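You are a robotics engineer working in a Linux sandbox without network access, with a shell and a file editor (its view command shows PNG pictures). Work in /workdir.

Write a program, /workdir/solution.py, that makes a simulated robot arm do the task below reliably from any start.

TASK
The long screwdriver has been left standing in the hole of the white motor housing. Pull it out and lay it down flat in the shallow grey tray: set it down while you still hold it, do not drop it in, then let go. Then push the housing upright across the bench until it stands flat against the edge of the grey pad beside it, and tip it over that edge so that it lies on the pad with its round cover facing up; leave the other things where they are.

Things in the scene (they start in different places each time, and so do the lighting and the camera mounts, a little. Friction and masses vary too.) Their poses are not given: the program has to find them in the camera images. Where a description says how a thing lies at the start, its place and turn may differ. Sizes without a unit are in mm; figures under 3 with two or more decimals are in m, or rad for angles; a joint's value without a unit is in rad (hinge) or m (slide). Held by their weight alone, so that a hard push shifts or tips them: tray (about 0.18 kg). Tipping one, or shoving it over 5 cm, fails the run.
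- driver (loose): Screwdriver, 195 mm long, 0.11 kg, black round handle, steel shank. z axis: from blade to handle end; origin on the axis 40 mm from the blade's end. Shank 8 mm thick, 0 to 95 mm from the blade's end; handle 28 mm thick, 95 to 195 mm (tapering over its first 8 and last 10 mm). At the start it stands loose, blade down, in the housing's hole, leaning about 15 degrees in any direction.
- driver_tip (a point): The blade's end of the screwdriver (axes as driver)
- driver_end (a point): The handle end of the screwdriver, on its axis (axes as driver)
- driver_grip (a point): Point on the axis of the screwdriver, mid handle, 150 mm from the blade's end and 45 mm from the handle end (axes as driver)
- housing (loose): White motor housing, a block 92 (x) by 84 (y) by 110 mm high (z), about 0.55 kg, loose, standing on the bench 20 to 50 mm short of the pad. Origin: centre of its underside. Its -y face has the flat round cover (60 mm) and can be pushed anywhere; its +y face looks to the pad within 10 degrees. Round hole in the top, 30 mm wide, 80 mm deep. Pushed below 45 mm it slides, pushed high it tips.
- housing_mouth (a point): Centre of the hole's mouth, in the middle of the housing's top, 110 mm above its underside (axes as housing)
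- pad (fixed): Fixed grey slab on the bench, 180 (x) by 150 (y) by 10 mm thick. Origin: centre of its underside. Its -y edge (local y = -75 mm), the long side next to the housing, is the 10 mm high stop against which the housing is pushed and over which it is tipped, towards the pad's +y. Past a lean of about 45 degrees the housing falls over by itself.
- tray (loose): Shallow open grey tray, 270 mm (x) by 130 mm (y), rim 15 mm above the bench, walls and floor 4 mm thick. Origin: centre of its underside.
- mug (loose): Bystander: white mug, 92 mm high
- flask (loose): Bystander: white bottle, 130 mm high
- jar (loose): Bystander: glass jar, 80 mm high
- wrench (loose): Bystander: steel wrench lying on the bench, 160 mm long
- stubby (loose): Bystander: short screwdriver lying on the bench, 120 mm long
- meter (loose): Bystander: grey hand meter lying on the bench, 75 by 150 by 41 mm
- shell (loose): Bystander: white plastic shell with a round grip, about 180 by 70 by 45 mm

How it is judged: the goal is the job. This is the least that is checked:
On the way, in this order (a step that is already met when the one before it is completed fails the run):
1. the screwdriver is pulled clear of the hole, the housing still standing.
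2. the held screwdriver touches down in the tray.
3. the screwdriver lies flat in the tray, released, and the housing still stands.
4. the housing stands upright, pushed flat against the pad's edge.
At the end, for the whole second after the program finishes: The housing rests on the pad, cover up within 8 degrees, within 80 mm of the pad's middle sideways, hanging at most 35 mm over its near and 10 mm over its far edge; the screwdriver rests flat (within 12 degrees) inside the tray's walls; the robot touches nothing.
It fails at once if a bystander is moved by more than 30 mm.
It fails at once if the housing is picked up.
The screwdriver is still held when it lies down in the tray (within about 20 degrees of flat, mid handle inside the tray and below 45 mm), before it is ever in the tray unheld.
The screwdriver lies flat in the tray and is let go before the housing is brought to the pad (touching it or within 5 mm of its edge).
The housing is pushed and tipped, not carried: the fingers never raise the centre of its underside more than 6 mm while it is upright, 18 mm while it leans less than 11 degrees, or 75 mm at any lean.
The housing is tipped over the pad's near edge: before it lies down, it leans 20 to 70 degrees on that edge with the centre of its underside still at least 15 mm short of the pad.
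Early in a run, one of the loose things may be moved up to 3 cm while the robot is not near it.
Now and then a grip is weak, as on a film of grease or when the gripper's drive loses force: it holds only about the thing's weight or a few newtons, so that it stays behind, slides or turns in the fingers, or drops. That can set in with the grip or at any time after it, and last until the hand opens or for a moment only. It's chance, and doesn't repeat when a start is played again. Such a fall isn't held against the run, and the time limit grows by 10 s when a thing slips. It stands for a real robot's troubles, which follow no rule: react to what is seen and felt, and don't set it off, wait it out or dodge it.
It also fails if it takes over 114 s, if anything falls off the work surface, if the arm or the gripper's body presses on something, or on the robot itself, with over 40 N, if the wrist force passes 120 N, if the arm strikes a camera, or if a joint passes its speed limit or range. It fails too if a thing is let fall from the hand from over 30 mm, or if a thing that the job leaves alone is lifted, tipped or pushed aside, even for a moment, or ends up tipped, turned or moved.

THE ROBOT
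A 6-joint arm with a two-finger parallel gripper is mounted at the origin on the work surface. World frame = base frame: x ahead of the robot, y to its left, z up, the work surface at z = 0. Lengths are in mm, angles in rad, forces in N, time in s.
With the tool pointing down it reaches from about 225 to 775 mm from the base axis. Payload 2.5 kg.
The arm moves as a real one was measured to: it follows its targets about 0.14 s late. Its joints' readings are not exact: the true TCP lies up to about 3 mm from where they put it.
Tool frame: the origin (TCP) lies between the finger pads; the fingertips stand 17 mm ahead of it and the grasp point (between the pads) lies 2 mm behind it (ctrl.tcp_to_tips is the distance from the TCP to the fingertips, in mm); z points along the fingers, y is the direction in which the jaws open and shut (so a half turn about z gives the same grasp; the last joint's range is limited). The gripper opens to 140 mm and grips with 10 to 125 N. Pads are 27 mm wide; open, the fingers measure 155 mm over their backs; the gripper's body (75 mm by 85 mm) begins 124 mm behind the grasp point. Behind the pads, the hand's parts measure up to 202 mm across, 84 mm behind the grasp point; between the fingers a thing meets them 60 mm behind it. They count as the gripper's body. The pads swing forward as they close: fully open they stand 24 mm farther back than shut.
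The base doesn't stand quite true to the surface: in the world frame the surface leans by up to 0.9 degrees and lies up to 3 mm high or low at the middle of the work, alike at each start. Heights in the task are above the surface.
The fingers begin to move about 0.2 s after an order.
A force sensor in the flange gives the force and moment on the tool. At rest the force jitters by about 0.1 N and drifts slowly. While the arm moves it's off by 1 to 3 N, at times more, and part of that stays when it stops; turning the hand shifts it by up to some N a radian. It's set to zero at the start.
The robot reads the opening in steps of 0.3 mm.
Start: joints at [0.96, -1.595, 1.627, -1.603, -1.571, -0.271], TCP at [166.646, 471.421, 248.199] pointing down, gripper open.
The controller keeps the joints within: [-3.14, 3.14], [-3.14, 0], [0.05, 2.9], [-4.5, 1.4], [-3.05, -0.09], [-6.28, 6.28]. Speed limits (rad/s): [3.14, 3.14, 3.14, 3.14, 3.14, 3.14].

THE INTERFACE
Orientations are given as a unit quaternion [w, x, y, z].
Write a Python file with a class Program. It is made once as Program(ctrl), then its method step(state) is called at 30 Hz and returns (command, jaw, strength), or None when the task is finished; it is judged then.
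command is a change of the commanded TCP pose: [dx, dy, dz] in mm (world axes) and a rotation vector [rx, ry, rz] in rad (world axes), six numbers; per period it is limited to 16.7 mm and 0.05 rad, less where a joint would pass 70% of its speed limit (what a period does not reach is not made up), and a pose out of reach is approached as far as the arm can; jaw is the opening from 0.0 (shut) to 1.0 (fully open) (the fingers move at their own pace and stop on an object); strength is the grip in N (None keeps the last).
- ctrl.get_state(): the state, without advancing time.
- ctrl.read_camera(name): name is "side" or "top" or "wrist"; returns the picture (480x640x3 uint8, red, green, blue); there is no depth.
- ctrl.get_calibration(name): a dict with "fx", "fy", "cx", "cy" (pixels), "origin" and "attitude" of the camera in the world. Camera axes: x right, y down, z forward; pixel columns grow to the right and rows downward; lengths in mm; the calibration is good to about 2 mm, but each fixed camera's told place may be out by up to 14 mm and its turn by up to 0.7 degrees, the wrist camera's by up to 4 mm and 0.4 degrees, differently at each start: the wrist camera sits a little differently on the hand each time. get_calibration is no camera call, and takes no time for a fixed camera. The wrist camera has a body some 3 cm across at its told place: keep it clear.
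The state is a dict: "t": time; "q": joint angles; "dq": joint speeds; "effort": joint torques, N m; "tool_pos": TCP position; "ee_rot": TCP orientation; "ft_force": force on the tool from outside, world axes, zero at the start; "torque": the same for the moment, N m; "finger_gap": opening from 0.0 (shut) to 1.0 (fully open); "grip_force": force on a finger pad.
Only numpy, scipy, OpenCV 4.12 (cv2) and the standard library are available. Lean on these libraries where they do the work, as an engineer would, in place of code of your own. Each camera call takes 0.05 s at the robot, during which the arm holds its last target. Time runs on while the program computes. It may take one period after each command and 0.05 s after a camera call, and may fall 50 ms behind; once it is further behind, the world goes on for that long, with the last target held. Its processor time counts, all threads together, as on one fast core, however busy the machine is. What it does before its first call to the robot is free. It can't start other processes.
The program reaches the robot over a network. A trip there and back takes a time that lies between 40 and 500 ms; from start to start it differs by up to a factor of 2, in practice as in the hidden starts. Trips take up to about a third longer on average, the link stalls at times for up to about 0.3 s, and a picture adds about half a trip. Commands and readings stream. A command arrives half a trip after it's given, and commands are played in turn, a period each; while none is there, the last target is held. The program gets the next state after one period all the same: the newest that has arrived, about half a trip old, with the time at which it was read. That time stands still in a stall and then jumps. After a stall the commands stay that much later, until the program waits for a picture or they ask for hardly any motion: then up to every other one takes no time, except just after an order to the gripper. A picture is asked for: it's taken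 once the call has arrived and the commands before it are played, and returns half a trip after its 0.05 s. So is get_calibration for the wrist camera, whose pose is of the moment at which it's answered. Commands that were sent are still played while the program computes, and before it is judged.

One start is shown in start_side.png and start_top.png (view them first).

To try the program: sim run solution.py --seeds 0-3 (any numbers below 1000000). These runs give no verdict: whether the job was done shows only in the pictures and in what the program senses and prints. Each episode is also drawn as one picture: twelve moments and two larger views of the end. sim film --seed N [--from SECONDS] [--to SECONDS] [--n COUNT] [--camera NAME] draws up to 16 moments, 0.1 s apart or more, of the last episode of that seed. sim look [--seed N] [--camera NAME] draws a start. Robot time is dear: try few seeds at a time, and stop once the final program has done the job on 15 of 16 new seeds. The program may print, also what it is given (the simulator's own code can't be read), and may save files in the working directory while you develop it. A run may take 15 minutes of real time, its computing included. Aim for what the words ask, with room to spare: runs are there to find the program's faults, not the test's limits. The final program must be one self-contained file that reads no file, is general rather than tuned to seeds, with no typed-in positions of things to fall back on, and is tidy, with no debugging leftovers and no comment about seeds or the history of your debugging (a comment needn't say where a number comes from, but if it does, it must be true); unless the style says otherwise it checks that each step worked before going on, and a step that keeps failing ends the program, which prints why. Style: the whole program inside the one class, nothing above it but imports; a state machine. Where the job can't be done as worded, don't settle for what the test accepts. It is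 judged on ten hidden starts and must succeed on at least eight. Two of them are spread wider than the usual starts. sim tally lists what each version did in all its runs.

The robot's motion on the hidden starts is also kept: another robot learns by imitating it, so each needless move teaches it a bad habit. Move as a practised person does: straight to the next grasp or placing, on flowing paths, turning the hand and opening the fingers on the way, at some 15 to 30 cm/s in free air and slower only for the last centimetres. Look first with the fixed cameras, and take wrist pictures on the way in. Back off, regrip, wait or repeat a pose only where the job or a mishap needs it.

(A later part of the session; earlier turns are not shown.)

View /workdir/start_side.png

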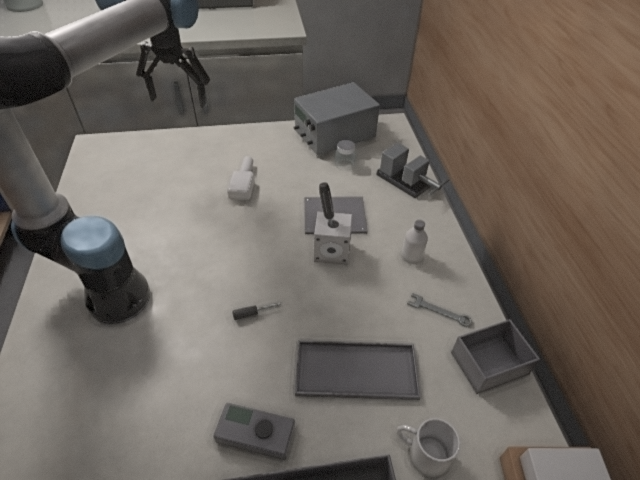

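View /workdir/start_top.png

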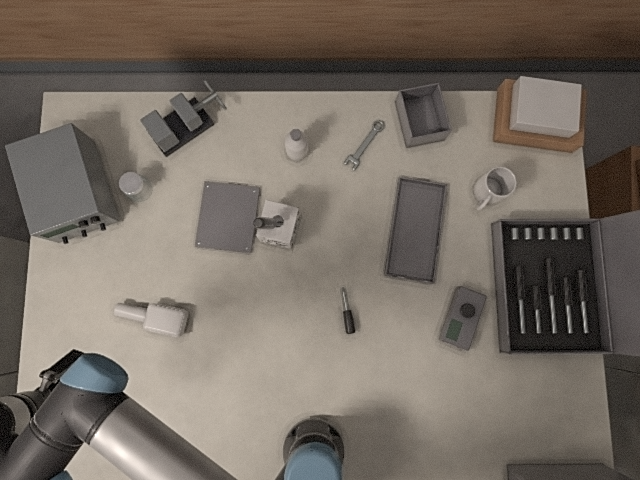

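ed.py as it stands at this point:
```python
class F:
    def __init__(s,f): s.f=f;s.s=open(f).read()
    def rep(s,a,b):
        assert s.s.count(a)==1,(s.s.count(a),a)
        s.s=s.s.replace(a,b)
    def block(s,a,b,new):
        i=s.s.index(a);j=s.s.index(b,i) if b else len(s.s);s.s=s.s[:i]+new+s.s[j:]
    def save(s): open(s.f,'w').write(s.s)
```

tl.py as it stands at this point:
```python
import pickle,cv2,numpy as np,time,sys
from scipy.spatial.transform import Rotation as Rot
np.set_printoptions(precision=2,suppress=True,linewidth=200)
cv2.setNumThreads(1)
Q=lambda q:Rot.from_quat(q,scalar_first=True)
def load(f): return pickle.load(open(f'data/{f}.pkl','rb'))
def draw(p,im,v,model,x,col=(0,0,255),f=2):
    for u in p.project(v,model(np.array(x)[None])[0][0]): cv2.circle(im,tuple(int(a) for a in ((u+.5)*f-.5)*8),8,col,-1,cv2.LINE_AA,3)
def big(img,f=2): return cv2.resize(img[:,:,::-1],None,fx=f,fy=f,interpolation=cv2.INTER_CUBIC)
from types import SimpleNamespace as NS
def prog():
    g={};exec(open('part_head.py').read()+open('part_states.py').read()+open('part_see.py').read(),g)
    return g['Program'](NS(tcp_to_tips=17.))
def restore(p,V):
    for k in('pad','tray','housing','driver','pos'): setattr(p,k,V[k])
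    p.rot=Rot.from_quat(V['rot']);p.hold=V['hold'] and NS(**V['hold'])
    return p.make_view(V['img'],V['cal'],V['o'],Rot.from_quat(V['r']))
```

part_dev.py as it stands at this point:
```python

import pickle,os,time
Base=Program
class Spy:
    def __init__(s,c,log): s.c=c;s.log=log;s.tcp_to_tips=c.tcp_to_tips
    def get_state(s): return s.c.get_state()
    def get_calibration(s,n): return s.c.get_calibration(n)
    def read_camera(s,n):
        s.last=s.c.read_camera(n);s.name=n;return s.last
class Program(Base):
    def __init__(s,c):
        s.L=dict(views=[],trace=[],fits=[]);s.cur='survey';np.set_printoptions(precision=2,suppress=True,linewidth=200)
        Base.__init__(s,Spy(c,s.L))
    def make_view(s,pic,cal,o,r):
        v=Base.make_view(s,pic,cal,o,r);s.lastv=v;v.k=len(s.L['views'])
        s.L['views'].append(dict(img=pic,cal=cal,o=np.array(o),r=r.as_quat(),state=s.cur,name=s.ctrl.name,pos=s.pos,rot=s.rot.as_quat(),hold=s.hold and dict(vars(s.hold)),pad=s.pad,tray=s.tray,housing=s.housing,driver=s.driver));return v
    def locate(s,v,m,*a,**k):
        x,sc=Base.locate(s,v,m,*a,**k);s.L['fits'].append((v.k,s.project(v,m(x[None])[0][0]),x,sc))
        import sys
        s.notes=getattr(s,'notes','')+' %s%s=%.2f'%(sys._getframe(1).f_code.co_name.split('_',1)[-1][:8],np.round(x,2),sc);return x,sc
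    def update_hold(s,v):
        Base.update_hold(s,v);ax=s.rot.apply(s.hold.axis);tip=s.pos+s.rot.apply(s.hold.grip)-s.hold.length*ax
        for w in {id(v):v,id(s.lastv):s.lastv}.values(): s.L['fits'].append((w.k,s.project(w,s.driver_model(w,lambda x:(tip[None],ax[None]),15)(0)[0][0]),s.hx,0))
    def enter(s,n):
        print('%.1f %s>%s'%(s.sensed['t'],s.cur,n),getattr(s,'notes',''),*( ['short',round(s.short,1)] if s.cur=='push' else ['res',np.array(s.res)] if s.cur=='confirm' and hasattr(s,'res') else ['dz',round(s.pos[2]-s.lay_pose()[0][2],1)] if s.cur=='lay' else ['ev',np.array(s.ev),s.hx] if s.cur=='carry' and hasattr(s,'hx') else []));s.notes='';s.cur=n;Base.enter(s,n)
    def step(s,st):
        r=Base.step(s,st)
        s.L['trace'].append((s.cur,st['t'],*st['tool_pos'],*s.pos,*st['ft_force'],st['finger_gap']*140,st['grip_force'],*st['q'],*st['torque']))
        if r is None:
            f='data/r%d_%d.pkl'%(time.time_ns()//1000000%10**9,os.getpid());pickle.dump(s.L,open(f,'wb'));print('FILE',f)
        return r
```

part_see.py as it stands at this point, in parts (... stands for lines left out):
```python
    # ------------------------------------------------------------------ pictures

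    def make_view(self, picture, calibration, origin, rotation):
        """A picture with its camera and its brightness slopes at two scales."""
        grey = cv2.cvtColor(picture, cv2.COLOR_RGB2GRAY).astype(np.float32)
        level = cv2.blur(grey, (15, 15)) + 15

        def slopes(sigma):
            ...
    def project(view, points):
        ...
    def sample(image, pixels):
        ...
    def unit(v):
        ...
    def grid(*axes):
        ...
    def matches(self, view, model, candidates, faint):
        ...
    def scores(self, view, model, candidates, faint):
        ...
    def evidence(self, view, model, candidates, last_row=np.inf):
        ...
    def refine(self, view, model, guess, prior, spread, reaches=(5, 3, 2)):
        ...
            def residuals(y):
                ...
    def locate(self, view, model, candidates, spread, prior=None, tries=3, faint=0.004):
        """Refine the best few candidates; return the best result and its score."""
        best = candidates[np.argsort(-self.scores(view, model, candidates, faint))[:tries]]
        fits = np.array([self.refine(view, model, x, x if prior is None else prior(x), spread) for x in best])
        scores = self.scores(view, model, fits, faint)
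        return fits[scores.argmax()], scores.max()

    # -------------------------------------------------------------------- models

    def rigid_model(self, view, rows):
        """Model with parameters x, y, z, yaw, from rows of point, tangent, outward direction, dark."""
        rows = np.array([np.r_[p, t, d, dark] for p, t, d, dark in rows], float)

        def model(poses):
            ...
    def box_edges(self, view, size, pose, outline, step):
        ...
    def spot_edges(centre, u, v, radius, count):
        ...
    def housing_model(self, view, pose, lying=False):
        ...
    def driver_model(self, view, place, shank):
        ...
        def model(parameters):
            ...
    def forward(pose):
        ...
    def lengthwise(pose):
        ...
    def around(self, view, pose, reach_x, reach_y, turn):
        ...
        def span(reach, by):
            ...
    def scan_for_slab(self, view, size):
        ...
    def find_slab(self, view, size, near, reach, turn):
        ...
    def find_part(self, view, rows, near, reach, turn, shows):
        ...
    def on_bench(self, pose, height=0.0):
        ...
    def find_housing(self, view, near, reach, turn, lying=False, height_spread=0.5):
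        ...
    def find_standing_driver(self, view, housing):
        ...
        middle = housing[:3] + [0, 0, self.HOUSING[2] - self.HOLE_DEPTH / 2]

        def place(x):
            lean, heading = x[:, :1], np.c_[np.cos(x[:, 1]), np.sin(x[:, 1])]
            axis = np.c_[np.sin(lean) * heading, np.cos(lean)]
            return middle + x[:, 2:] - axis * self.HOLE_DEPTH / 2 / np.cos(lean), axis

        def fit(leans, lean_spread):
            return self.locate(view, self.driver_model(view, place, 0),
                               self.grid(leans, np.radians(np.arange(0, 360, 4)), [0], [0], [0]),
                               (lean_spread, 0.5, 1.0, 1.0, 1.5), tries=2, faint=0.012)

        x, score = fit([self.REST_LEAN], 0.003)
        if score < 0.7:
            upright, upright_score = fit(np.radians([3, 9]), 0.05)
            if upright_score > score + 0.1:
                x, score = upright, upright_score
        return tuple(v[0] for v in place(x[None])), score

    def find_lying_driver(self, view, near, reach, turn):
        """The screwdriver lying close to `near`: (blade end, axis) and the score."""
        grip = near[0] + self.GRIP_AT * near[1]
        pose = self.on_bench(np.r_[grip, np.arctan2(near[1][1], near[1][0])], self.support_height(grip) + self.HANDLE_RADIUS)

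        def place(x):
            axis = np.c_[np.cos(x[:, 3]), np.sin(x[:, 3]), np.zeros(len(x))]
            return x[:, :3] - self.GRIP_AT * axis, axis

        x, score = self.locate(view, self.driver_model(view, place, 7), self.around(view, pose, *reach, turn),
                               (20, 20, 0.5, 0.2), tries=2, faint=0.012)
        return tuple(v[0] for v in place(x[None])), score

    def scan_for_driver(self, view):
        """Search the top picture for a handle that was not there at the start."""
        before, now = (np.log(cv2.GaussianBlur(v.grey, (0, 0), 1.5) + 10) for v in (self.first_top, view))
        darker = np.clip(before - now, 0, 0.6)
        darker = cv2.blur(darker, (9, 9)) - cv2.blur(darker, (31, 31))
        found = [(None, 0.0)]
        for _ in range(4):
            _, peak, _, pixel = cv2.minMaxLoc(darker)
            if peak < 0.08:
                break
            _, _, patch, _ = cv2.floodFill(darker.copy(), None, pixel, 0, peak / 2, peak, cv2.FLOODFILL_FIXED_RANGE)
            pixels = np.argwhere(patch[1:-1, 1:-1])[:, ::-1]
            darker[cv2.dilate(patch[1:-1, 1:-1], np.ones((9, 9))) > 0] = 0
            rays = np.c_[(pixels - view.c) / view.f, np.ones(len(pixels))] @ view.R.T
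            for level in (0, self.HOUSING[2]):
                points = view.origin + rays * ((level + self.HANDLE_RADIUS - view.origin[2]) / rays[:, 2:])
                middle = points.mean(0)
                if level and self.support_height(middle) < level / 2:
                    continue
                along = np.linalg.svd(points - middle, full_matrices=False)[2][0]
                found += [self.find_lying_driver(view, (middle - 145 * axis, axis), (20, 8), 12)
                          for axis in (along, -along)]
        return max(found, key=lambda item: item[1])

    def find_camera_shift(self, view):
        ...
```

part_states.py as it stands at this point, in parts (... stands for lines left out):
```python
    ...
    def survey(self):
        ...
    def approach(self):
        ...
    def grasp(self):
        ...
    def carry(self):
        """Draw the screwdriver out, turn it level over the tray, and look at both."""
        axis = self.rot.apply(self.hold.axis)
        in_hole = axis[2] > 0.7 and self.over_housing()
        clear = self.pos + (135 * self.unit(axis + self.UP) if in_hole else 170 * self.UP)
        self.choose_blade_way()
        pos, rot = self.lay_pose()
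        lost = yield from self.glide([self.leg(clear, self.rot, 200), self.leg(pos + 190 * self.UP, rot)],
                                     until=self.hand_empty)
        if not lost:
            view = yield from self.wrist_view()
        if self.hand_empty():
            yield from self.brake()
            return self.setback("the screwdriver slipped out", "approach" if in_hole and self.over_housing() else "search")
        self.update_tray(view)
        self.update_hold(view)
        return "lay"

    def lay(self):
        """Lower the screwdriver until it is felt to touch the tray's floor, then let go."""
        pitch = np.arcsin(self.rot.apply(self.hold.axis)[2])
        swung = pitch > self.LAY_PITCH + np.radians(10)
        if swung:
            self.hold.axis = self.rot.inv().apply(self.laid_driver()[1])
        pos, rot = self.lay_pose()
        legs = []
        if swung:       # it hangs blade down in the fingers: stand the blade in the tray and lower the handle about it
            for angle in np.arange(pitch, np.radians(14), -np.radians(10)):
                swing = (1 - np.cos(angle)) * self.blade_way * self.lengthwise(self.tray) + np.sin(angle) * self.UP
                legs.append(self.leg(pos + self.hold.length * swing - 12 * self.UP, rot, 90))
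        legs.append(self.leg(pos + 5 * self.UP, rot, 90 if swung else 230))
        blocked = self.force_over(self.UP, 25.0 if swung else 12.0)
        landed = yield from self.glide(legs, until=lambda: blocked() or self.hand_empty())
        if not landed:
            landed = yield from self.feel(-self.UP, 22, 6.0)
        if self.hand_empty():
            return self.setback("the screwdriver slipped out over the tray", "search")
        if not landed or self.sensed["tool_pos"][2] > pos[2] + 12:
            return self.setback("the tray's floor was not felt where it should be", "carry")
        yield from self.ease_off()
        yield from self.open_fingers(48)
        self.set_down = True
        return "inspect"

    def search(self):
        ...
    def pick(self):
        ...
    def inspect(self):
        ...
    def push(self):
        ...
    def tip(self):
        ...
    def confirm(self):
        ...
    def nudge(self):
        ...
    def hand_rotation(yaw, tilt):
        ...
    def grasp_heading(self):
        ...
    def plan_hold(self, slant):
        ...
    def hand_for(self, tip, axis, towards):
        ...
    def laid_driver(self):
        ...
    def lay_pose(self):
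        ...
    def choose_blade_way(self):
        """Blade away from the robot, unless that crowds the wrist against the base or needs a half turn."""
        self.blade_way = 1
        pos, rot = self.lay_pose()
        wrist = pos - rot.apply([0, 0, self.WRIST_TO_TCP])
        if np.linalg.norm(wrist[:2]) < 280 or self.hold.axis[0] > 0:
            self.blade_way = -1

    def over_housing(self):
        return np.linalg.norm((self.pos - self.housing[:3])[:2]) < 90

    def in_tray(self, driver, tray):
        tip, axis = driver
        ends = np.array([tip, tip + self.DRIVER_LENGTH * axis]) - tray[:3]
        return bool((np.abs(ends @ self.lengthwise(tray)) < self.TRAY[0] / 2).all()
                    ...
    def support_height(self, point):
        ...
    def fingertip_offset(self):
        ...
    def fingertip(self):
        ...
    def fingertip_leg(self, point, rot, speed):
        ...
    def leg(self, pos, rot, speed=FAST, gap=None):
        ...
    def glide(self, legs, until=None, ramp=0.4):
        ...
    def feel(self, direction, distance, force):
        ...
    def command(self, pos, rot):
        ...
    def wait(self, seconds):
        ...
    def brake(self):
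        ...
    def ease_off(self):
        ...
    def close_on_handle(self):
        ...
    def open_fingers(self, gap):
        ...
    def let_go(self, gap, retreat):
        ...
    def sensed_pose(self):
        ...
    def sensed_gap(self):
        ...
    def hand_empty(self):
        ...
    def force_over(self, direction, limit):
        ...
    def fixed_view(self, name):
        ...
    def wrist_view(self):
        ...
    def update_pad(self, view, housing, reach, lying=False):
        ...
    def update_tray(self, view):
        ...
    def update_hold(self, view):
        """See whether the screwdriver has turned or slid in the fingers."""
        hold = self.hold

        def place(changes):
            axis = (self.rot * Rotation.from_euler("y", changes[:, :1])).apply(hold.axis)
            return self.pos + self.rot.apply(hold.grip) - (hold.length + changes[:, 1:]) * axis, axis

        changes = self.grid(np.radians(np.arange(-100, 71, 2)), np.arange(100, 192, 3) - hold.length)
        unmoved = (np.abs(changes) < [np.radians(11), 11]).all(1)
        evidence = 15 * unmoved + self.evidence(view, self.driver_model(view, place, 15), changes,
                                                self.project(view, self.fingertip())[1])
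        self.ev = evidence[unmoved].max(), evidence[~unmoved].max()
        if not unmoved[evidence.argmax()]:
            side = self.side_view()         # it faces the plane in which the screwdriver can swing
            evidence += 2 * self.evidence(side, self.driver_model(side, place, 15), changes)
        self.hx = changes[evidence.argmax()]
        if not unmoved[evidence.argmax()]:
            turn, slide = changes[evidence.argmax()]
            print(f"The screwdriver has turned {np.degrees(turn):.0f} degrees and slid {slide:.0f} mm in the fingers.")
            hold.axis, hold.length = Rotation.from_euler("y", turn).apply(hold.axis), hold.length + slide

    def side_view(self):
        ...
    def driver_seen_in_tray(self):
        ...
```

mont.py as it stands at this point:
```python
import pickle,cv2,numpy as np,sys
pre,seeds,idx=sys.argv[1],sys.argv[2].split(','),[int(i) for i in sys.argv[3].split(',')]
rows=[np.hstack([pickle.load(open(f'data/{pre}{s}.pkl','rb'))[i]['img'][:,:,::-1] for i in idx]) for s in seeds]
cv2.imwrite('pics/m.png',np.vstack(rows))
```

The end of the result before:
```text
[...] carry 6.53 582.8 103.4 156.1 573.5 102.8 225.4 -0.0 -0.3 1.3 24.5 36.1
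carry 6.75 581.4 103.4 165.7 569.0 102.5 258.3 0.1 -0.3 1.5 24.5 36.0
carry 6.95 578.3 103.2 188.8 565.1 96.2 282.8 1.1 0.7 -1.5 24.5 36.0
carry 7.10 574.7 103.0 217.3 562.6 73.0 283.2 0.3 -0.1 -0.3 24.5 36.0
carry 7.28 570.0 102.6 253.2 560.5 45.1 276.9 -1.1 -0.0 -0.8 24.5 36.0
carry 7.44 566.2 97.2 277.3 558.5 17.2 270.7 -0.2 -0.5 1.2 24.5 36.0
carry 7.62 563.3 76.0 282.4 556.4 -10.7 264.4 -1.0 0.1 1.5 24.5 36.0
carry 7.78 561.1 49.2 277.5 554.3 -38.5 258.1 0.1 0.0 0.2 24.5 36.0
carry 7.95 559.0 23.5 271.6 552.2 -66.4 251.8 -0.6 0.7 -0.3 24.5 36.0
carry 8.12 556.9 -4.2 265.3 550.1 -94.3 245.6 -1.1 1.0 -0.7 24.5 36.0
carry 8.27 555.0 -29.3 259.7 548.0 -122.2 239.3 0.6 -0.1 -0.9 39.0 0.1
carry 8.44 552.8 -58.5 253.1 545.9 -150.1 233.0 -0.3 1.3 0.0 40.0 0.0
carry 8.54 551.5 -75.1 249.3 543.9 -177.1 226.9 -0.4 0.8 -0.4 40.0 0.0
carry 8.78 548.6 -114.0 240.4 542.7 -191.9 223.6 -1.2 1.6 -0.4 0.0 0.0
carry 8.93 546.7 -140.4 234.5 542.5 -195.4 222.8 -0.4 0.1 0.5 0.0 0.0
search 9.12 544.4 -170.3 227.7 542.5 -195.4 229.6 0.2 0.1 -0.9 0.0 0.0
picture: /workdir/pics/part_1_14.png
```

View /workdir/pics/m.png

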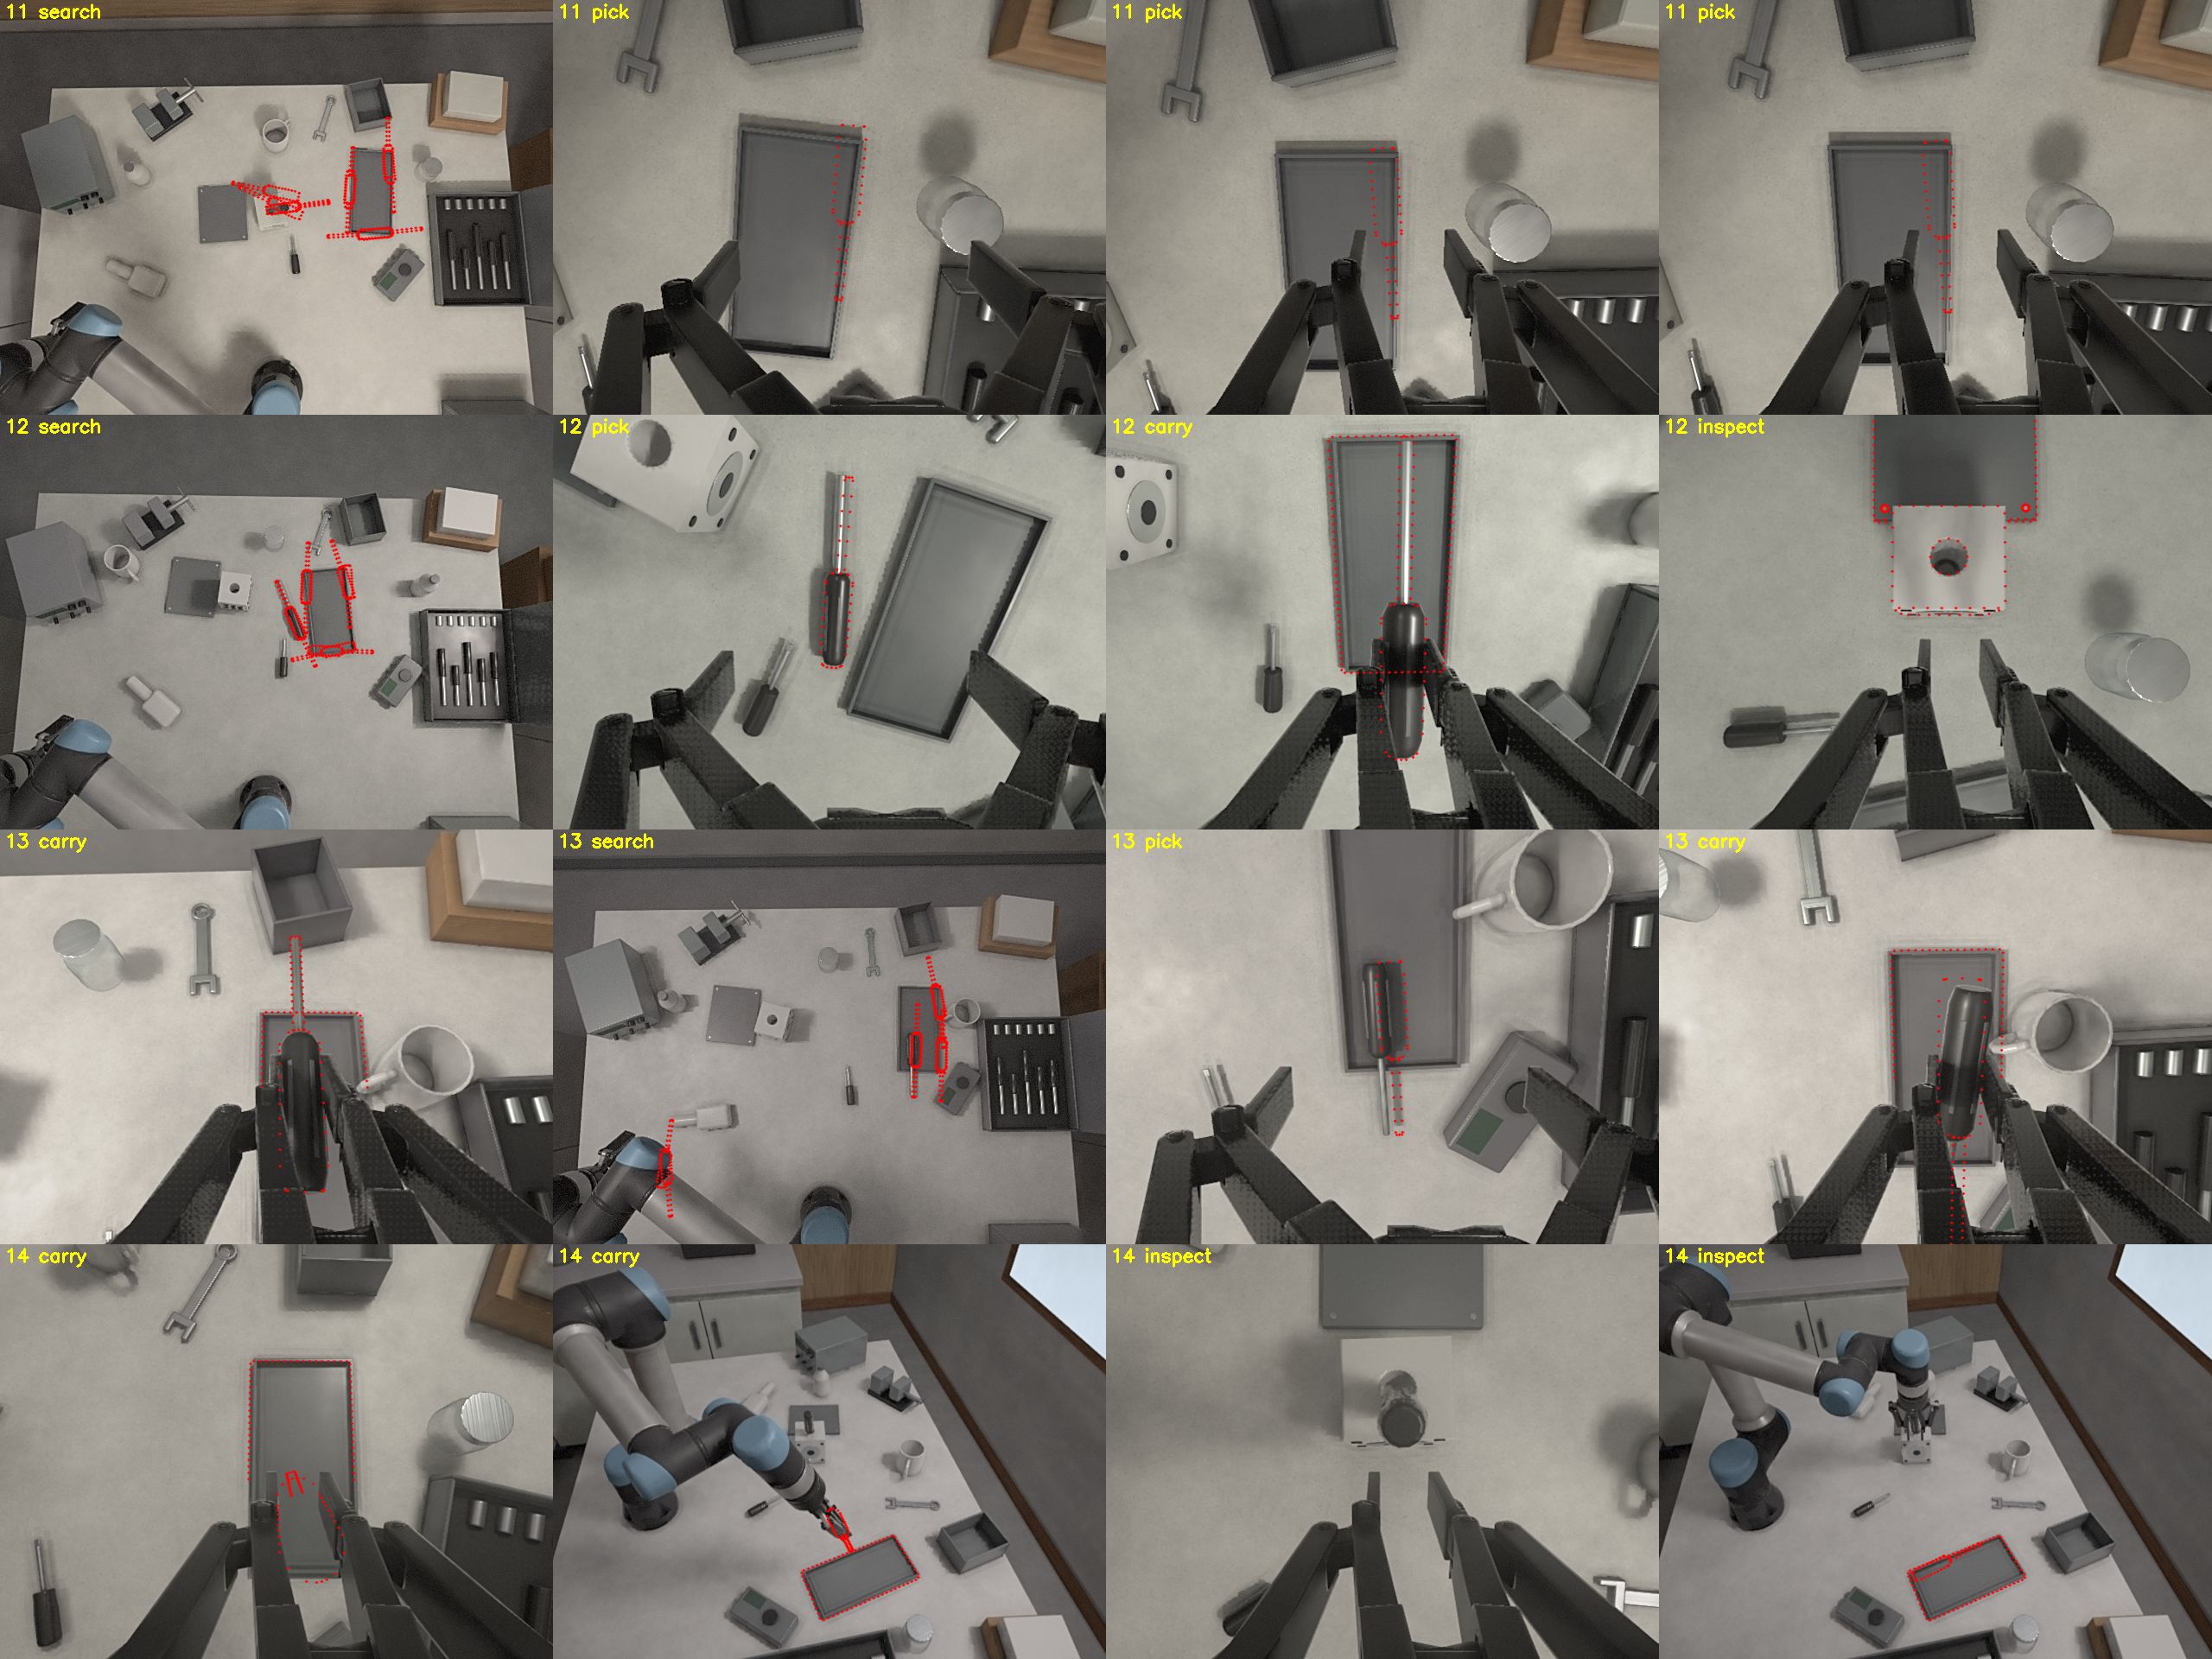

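```bash
cd /workdir; python3 - <<'E'
from ed import F
f=F('part_see.py')
f.block("    def locate(","    # ---------------------------------------------------------------","""    def locate(self, view, model, candidates, spread, prior=lambda x: x, tries=3, faint=0.004, rate=None):
        \"\"\"Refine the best few candidates; return the best result and its score.\"\"\"
        def scores(rows):
            on_edges = self.scores(view, model, rows, faint)
            return (on_edges + rate(rows)) / 2 if rate else on_edges

        best = candidates[np.argsort(-scores(candidates))[:tries]]
        fits = np.array([self.refine(view, model, x, prior(x), spread) for x in best])
        final = scores(fits)
        return fits[final.argmax()], final.max()

    def locate_driver(self, view, place, shank, candidates, spread):
        \"\"\"The screwdriver's (blade end, axis) and score, by its outline and by how black its handle is.\"\"\"
        def blackness(parameters):
            tip, axis = (v[:, None] for v in place(parameters))
            across = self.unit(np.cross(axis, tip - view.origin))

            def shade(along, aside):
                spots = self.grid(along, aside)
                pixels = self.project(view, tip + spots[:, :1] * axis + spots[:, 1:] * across)
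                return np.log(np.median(self.sample(view.grey, pixels), axis=1) + 10)

            along = np.linspace(112, 180, 5)
            handle = np.maximum(shade(along, [-9, -3]), shade(along, [3, 9]))
            return np.tanh((np.minimum(shade(along, [-22]), shade(along, [22])) - handle) / 0.25)

        x, score = self.locate(view, self.driver_model(view, place, shank), candidates, spread,
                               tries=2, faint=0.012, rate=blackness)
        return tuple(v[0] for v in place(x[None])), score

""")
f.block("        def fit(leans","    def find_lying_driver",'''        def fit(leans, lean_spread):
            return self.locate_driver(view, place, 0, self.grid(leans, np.radians(np.arange(0, 360, 4)), [0], [0], [0]),
                                      (lean_spread, 0.5, 1.0, 1.0, 1.5))

        resting = fit([self.REST_LEAN], 0.003)
        if resting[1] < 0.75:
            steeper = fit(np.radians([3, 9]), 0.05)
            if steeper[1] > resting[1] + 0.08:
                return steeper
        return resting

''')
f.block("        x, score = self.locate(view, self.driver_model(view, place, 7)","    def scan_for_driver",'''        return self.locate_driver(view, place, 5, self.around(view, pose, *reach, turn), (20, 20, 0.5, 0.2))

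''')
f.rep("for _ in range(4):","for _ in range(6):")
f.save()
f=F('part_states.py')
f.rep('''    def over_housing(self):
        return np.linalg.norm((self.pos - self.housing[:3])[:2]) < 90''','''    def over_housing(self):
        return np.linalg.norm((self.sensed["tool_pos"] - self.housing[:3])[:2]) < 110''')
f.rep('''        if self.hand_empty():
            yield from self.brake()
            return self.setback("the screwdriver slipped out", "approach" if in_hole and self.over_housing() else "search")
        self.update_tray(view)
        self.update_hold(view)
''','''        if self.hand_empty():
            then = "approach" if in_hole and self.over_housing() else "search"
            yield from self.brake()
            return self.setback("the screwdriver slipped out", then)
        self.update_tray(view)
        if not self.update_hold(view):
            return self.setback("the screwdriver is neither seen nor felt in the fingers", "search")
''')
f.rep('''turned or slid in the fingers."""''','''turned or slid in the fingers; False if it is gone."""''')
f.rep('''        if not unmoved[evidence.argmax()]:
            side =''','''        if evidence.max() < 40 and self.sensed["grip_force"] < 0.1:
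            return False
        if not unmoved[evidence.argmax()]:
            side =''')
f.rep("hold.length + slide\n","hold.length + slide\n        return True\n")
f.save()
f=F('part_dev.py');f.rep("Base.update_hold(s,v);","ok=Base.update_hold(s,v);s.hx=getattr(s,'hx',0);");f.rep("s.hx,0))\n","s.hx,0))\n        return ok\n");f.save()
E
cat > t8.py <<'E'
from tl import *
p=prog();ims=[]
for s in(0,1,2,3,4,6,7,8,9,10,11,12,13,14):
    V=load(f'r{s}')['views'];print('\n',s,end=': ');p.blade_way=1
    for k,W in enumerate(V):
        v=restore(p,W);st,n=W['state'],W['name'];d=None
        if st=='survey' and n=='top': p.first_top=v
        if st=='approach': h,_=p.find_housing(v,p.housing,(52,52),16);d,sc=p.find_standing_driver(v,h);print('stand %.2f'%sc,end=' ');d=None
        if st=='inspect' and n=='wrist' and s<11: print('empty %.2f'%p.find_standing_driver(v,p.housing)[1],end=' ')
        if st=='inspect' and n=='side':
            tr,_=p.find_slab(v,p.TRAY,p.tray,40,0);v.origin+=np.r_[(p.tray-tr)[:2],0]
            if p.hold.axis[0]>0:p.blade_way=-1
            d,sc=p.find_lying_driver(v,p.laid_driver(),(32,48),16);print('side %.2f'%sc,p.in_tray(d,p.tray),end=' ')
        if st=='search': t=time.time();d,sc=p.scan_for_driver(v);print('scan %.2f'%sc,d[0],round(time.time()-t,1),end=' ')
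        if st=='pick': d,sc=p.find_lying_driver(v,p.driver,(24,24),12);print('pick %.2f'%sc,end=' ')
        if d is not None and not(st=='pick' and s in(11,14)):
            f=2 if n=='wrist' else 3;im=big(W['img'],f);draw(p,im,v,p.driver_model(v,lambda x:(d[0][None],d[1][None]),5),[0],f=f);u=(p.project(v,d[0]+100*d[1])*f).astype(int)
            ims.append(cv2.getRectSubPix(im,(330,440),(float(u[0]),float(u[1]))))
ims+=[ims[0]*0]*(-len(ims)%7)
cv2.imwrite('pics/m.png',np.vstack([np.hstack(ims[i:i+7]) for i in range(0,len(ims),7)]))
E
python3 t8.py
```

View /workdir/pics/m.png

```text

 0: stand 0.85 empty 0.56 side 0.88 True 
 1: stand 0.97 empty 0.58 side 0.64 True 
 2: stand 0.94 empty 0.64 side 0.87 True 
 3: stand 0.97 empty 0.65 side 0.74 True 
 4: stand 0.95 empty 0.52 side 0.81 True 
 6: stand 0.98 empty 0.48 side 0.80 True scan 0.88 [ 765.03 -298.3    18.51] 1.0 pick 0.87 empty 0.53 
 7: stand 0.93 empty 0.64 side 0.42 True 
 8: stand 0.97 empty 0.65 side 0.74 True 
 9: stand 0.91 empty 0.62 side 0.44 True 
 10: stand 0.90 empty 0.62 side 0.49 True 
 11: stand 0.96 scan 0.69 [ 535.16 -167.7    12.12] 0.8 pick 0.27 pick 0.31 pick 0.25 pick 0.33 
 12: stand 0.84 scan 0.84 [ 396.33 -140.82   12.29] 1.0 pick 0.68 side 0.29 True 
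 13: stand 0.93 scan 0.66 [ 344.19 -279.77   15.97] 1.1 pick 0.81 side 0.81 True 
 14: stand 0.94 side 0.27 False scan 0.54 [468.09 -29.2  121.75] 0.9 pick 0.24 pick 0.37 pick 0.37 pick 0.29
```

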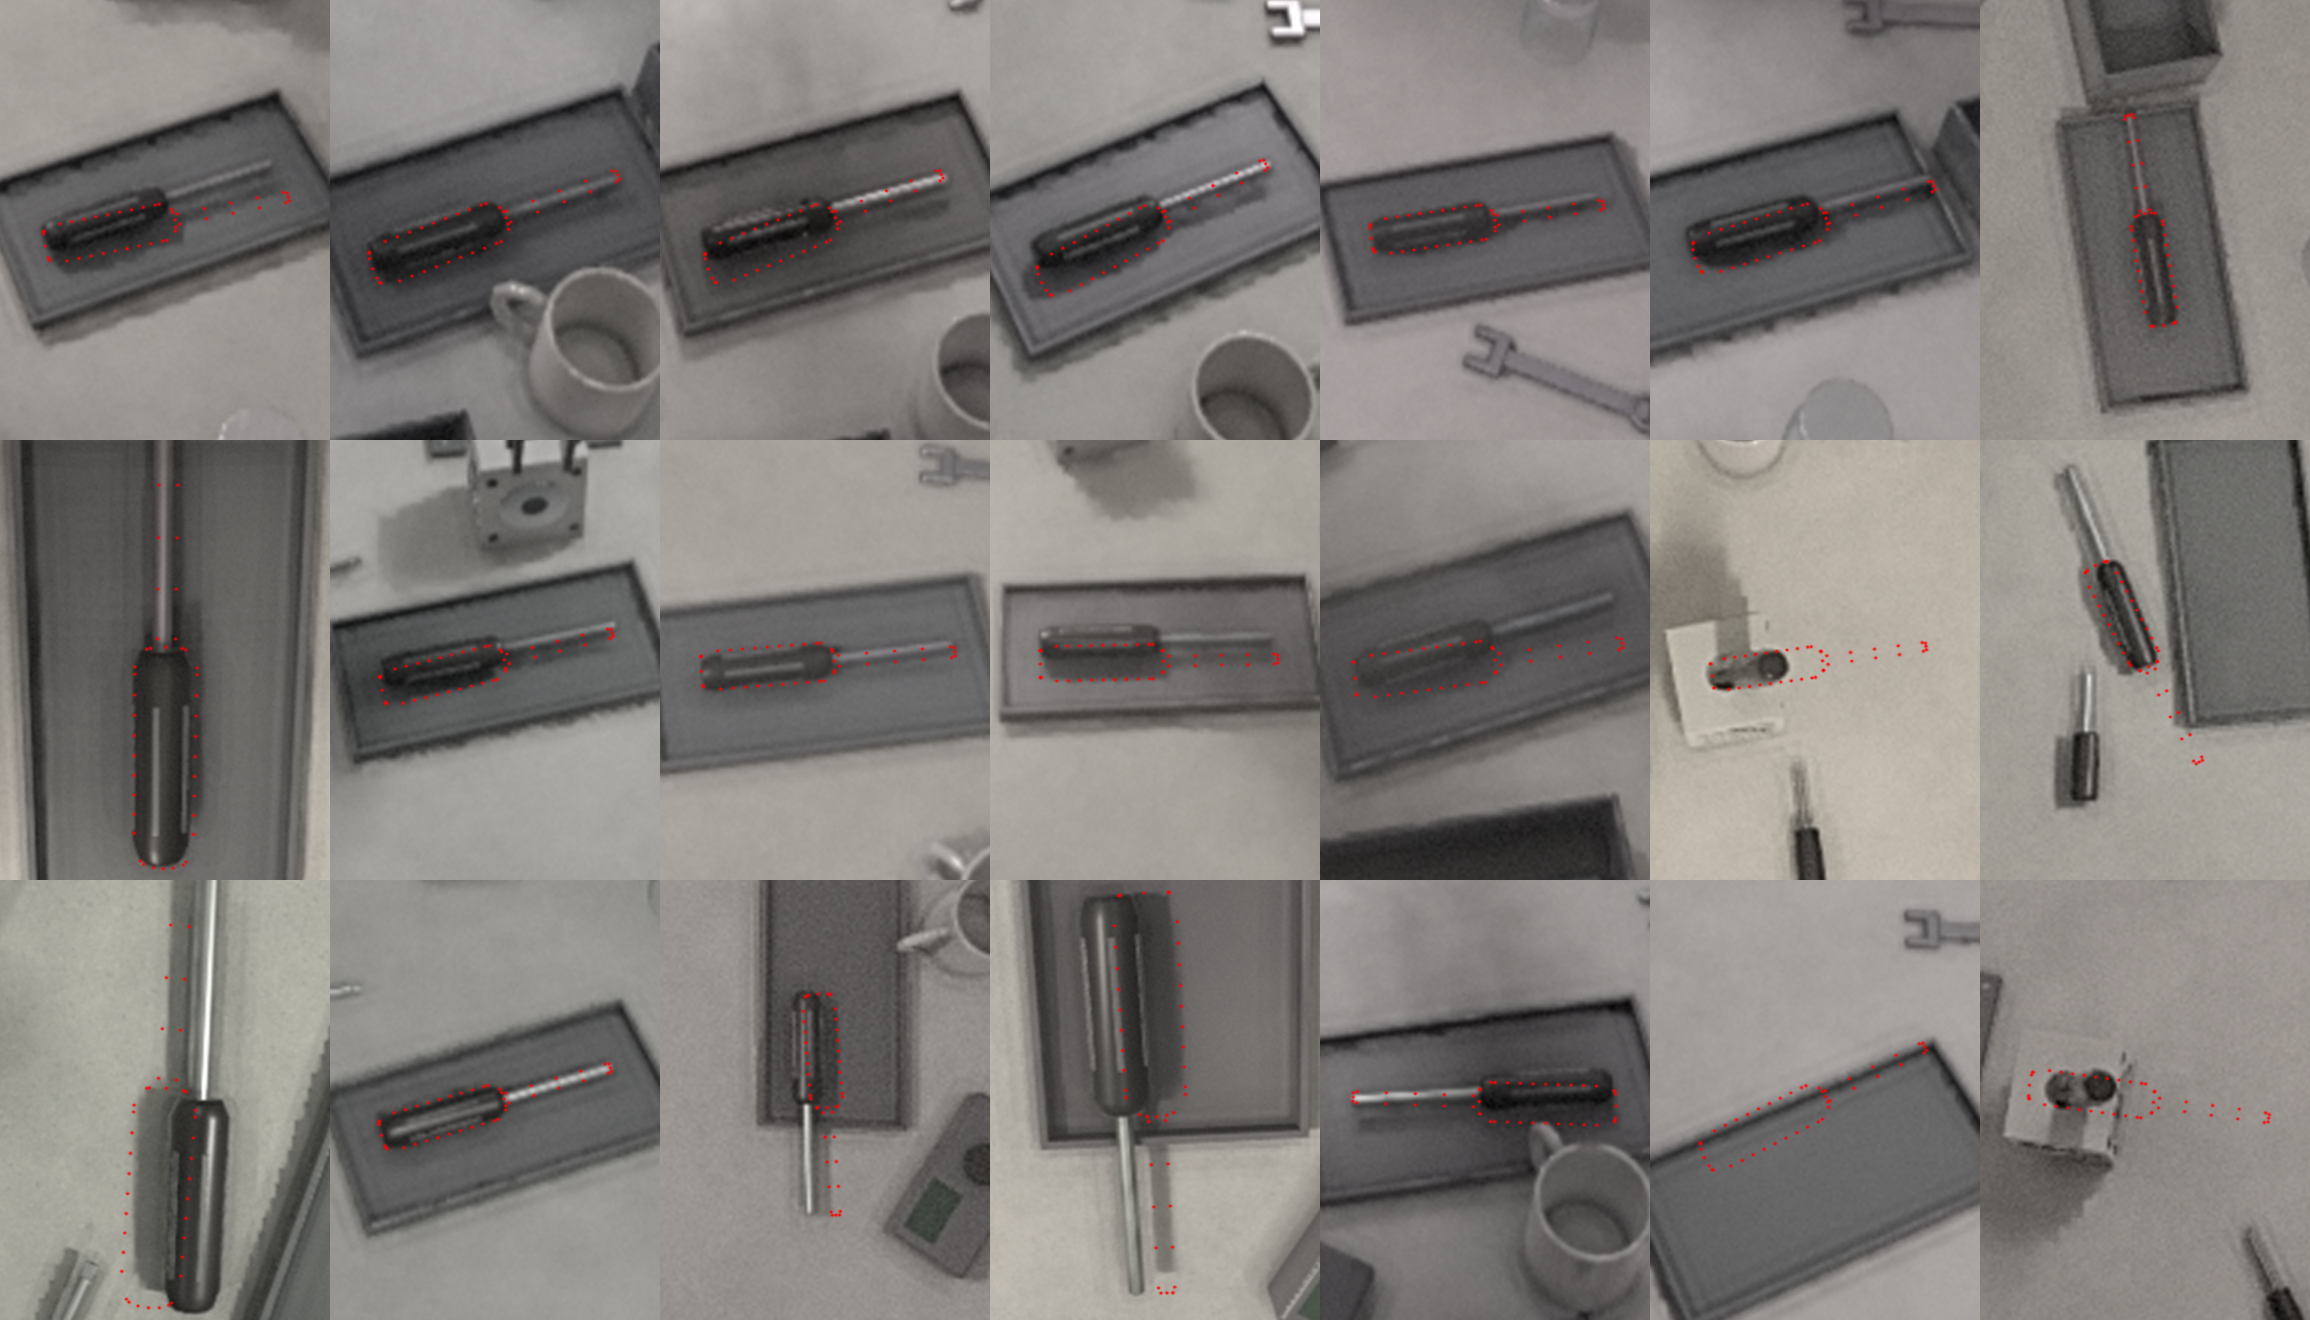

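```bash
cd /workdir; python3 - <<'E'
from ed import F
f=F('part_see.py')
f.block("    def locate(","    # ---------------------------------------------------------------","""    def locate(self, view, model, candidates, spread, prior=lambda x: x, tries=3, faint=0.004):
        \"\"\"Refine the best few candidates; return the best result and its score.\"\"\"
        best = candidates[np.argsort(-self.scores(view, model, candidates, faint))[:tries]]
        fits = np.array([self.refine(view, model, x, prior(x), spread) for x in best])
        scores = self.scores(view, model, fits, faint)
        return fits[scores.argmax()], scores.max()

    def driver_shading(self, view, tips, axes):
        \"\"\"For each pose, how black the handle is and how much the shank shines (up to 1); shadows do not shine.\"\"\"
        tips, axes = tips[:, None], axes[:, None]
        across = self.unit(np.cross(axes, tips - view.origin))

        def shade(along, aside):
            spots = self.grid(along, aside)
            pixels = self.project(view, tips + spots[:, :1] * axes + spots[:, 1:] * across)
            return np.log(self.sample(view.grey, pixels) + 10).reshape(len(tips), len(along), len(aside))

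        along = np.linspace(105, 185, 6)
        handle = np.maximum(shade(along, [-11, -7, -3]).min(2), shade(along, [3, 7, 11]).min(2))
        black = np.tanh((shade(along, [-21, 21]).min(2) - handle) / 0.25)
        along = np.linspace(10, 85, 6)
        shine = np.tanh((shade(along, [-2, 0, 2]).max(2) - shade(along, [-5.5, 5.5]).mean(2)) / 0.15)
        return black.mean(1), shine.mean(1)

""")
f.block("        def fit(leans","    def find_lying_driver",'''        def fit(leans, lean_spread):
            x, score = self.locate(view, self.driver_model(view, place, 0),
                                   self.grid(leans, np.radians(np.arange(0, 360, 4)), [0], [0], [0]),
                                   (lean_spread, 0.5, 1.0, 1.0, 1.5), tries=2, faint=0.012)
            tips, axes = place(x[None])
            return (tips[0], axes[0]), (score + self.driver_shading(view, tips, axes)[0][0]) / 2

        resting = fit([self.REST_LEAN], 0.003)
        if resting[1] < 0.75:
            steeper = fit(np.radians([3, 9]), 0.05)
            if steeper[1] > resting[1] + 0.08:
                return steeper
        return resting

''')
f.block("        return self.locate_driver(view, place, 5","    def scan_for_driver",'''        for turn, reach in ((turn, reach), (4, (4, 4))):
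            candidates = self.around(view, pose, *reach, turn)
            if turn == 4:
                candidates = (candidates + pose) / 2
            black, shine = self.driver_shading(view, *place(candidates))
            scores = 0.35 * self.scores(view, self.driver_model(view, place, 0), candidates, 0.012) + 0.4 * black + 0.25 * shine
            pose = candidates[scores.argmax()]
        return tuple(v[0] for v in place(pose[None])), scores.max()

''')
f.block("        for turn, reach in ((turn","        return tuple(v[0] for v in place(pose","""        def best_of(candidates):
            black, shine = self.driver_shading(view, *place(candidates))
            outline = self.scores(view, self.driver_model(view, place, 0), candidates, 0.012)
            scores = 0.35 * outline + 0.4 * black + 0.25 * shine
            return candidates[scores.argmax()], scores.max()

        pose, _ = best_of(self.around(view, pose, *reach, turn))
        pose, score = best_of((pose + self.around(view, pose, 4, 4, 4)) / 2)
""")
f.rep("place(pose[None])), scores.max()","place(pose[None])), score")
f.save()
E
python3 t8.py
```

View /workdir/pics/m.png

```text

 0: stand 0.84 empty 0.50 side 0.92 True 
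 1: stand 0.97 empty 0.48 side 0.89 True 
 2: stand 0.94 empty 0.40 side 0.86 True 
 3: stand 0.97 empty 0.53 side 0.86 True 
 4: stand 0.95 empty 0.43 side 0.90 True 
 6: stand 0.97 empty 0.40 side 0.93 True scan 0.95 [ 766.98 -298.36   18.53] 0.1 pick 0.94 empty 0.44 
 7: stand 0.88 empty 0.49 side 0.89 True 
 8: stand 0.97 empty 0.65 side 0.90 True 
 9: stand 0.94 empty 0.52 side 0.79 True 
 10: stand 0.93 empty 0.57 side 0.61 True 
 11: stand 0.95 scan 0.53 [ 509.11 -351.89   18.94] 0.1 pick 0.45 pick 0.44 pick 0.43 pick 0.39 
 12: stand 0.84 scan 0.96 [663.41 -29.81  12.68] 0.2 pick 0.94 side 0.88 True 
 13: stand 0.92 scan 0.77 [ 346.7  -279.75   15.97] 0.1 pick 0.74 side 0.87 True 
 14: stand 0.94 side 0.42 True scan 0.70 [ 689.27 -328.76   17.16] 0.1 pick 0.39 pick 0.43 pick 0.39 pick 0.38
```

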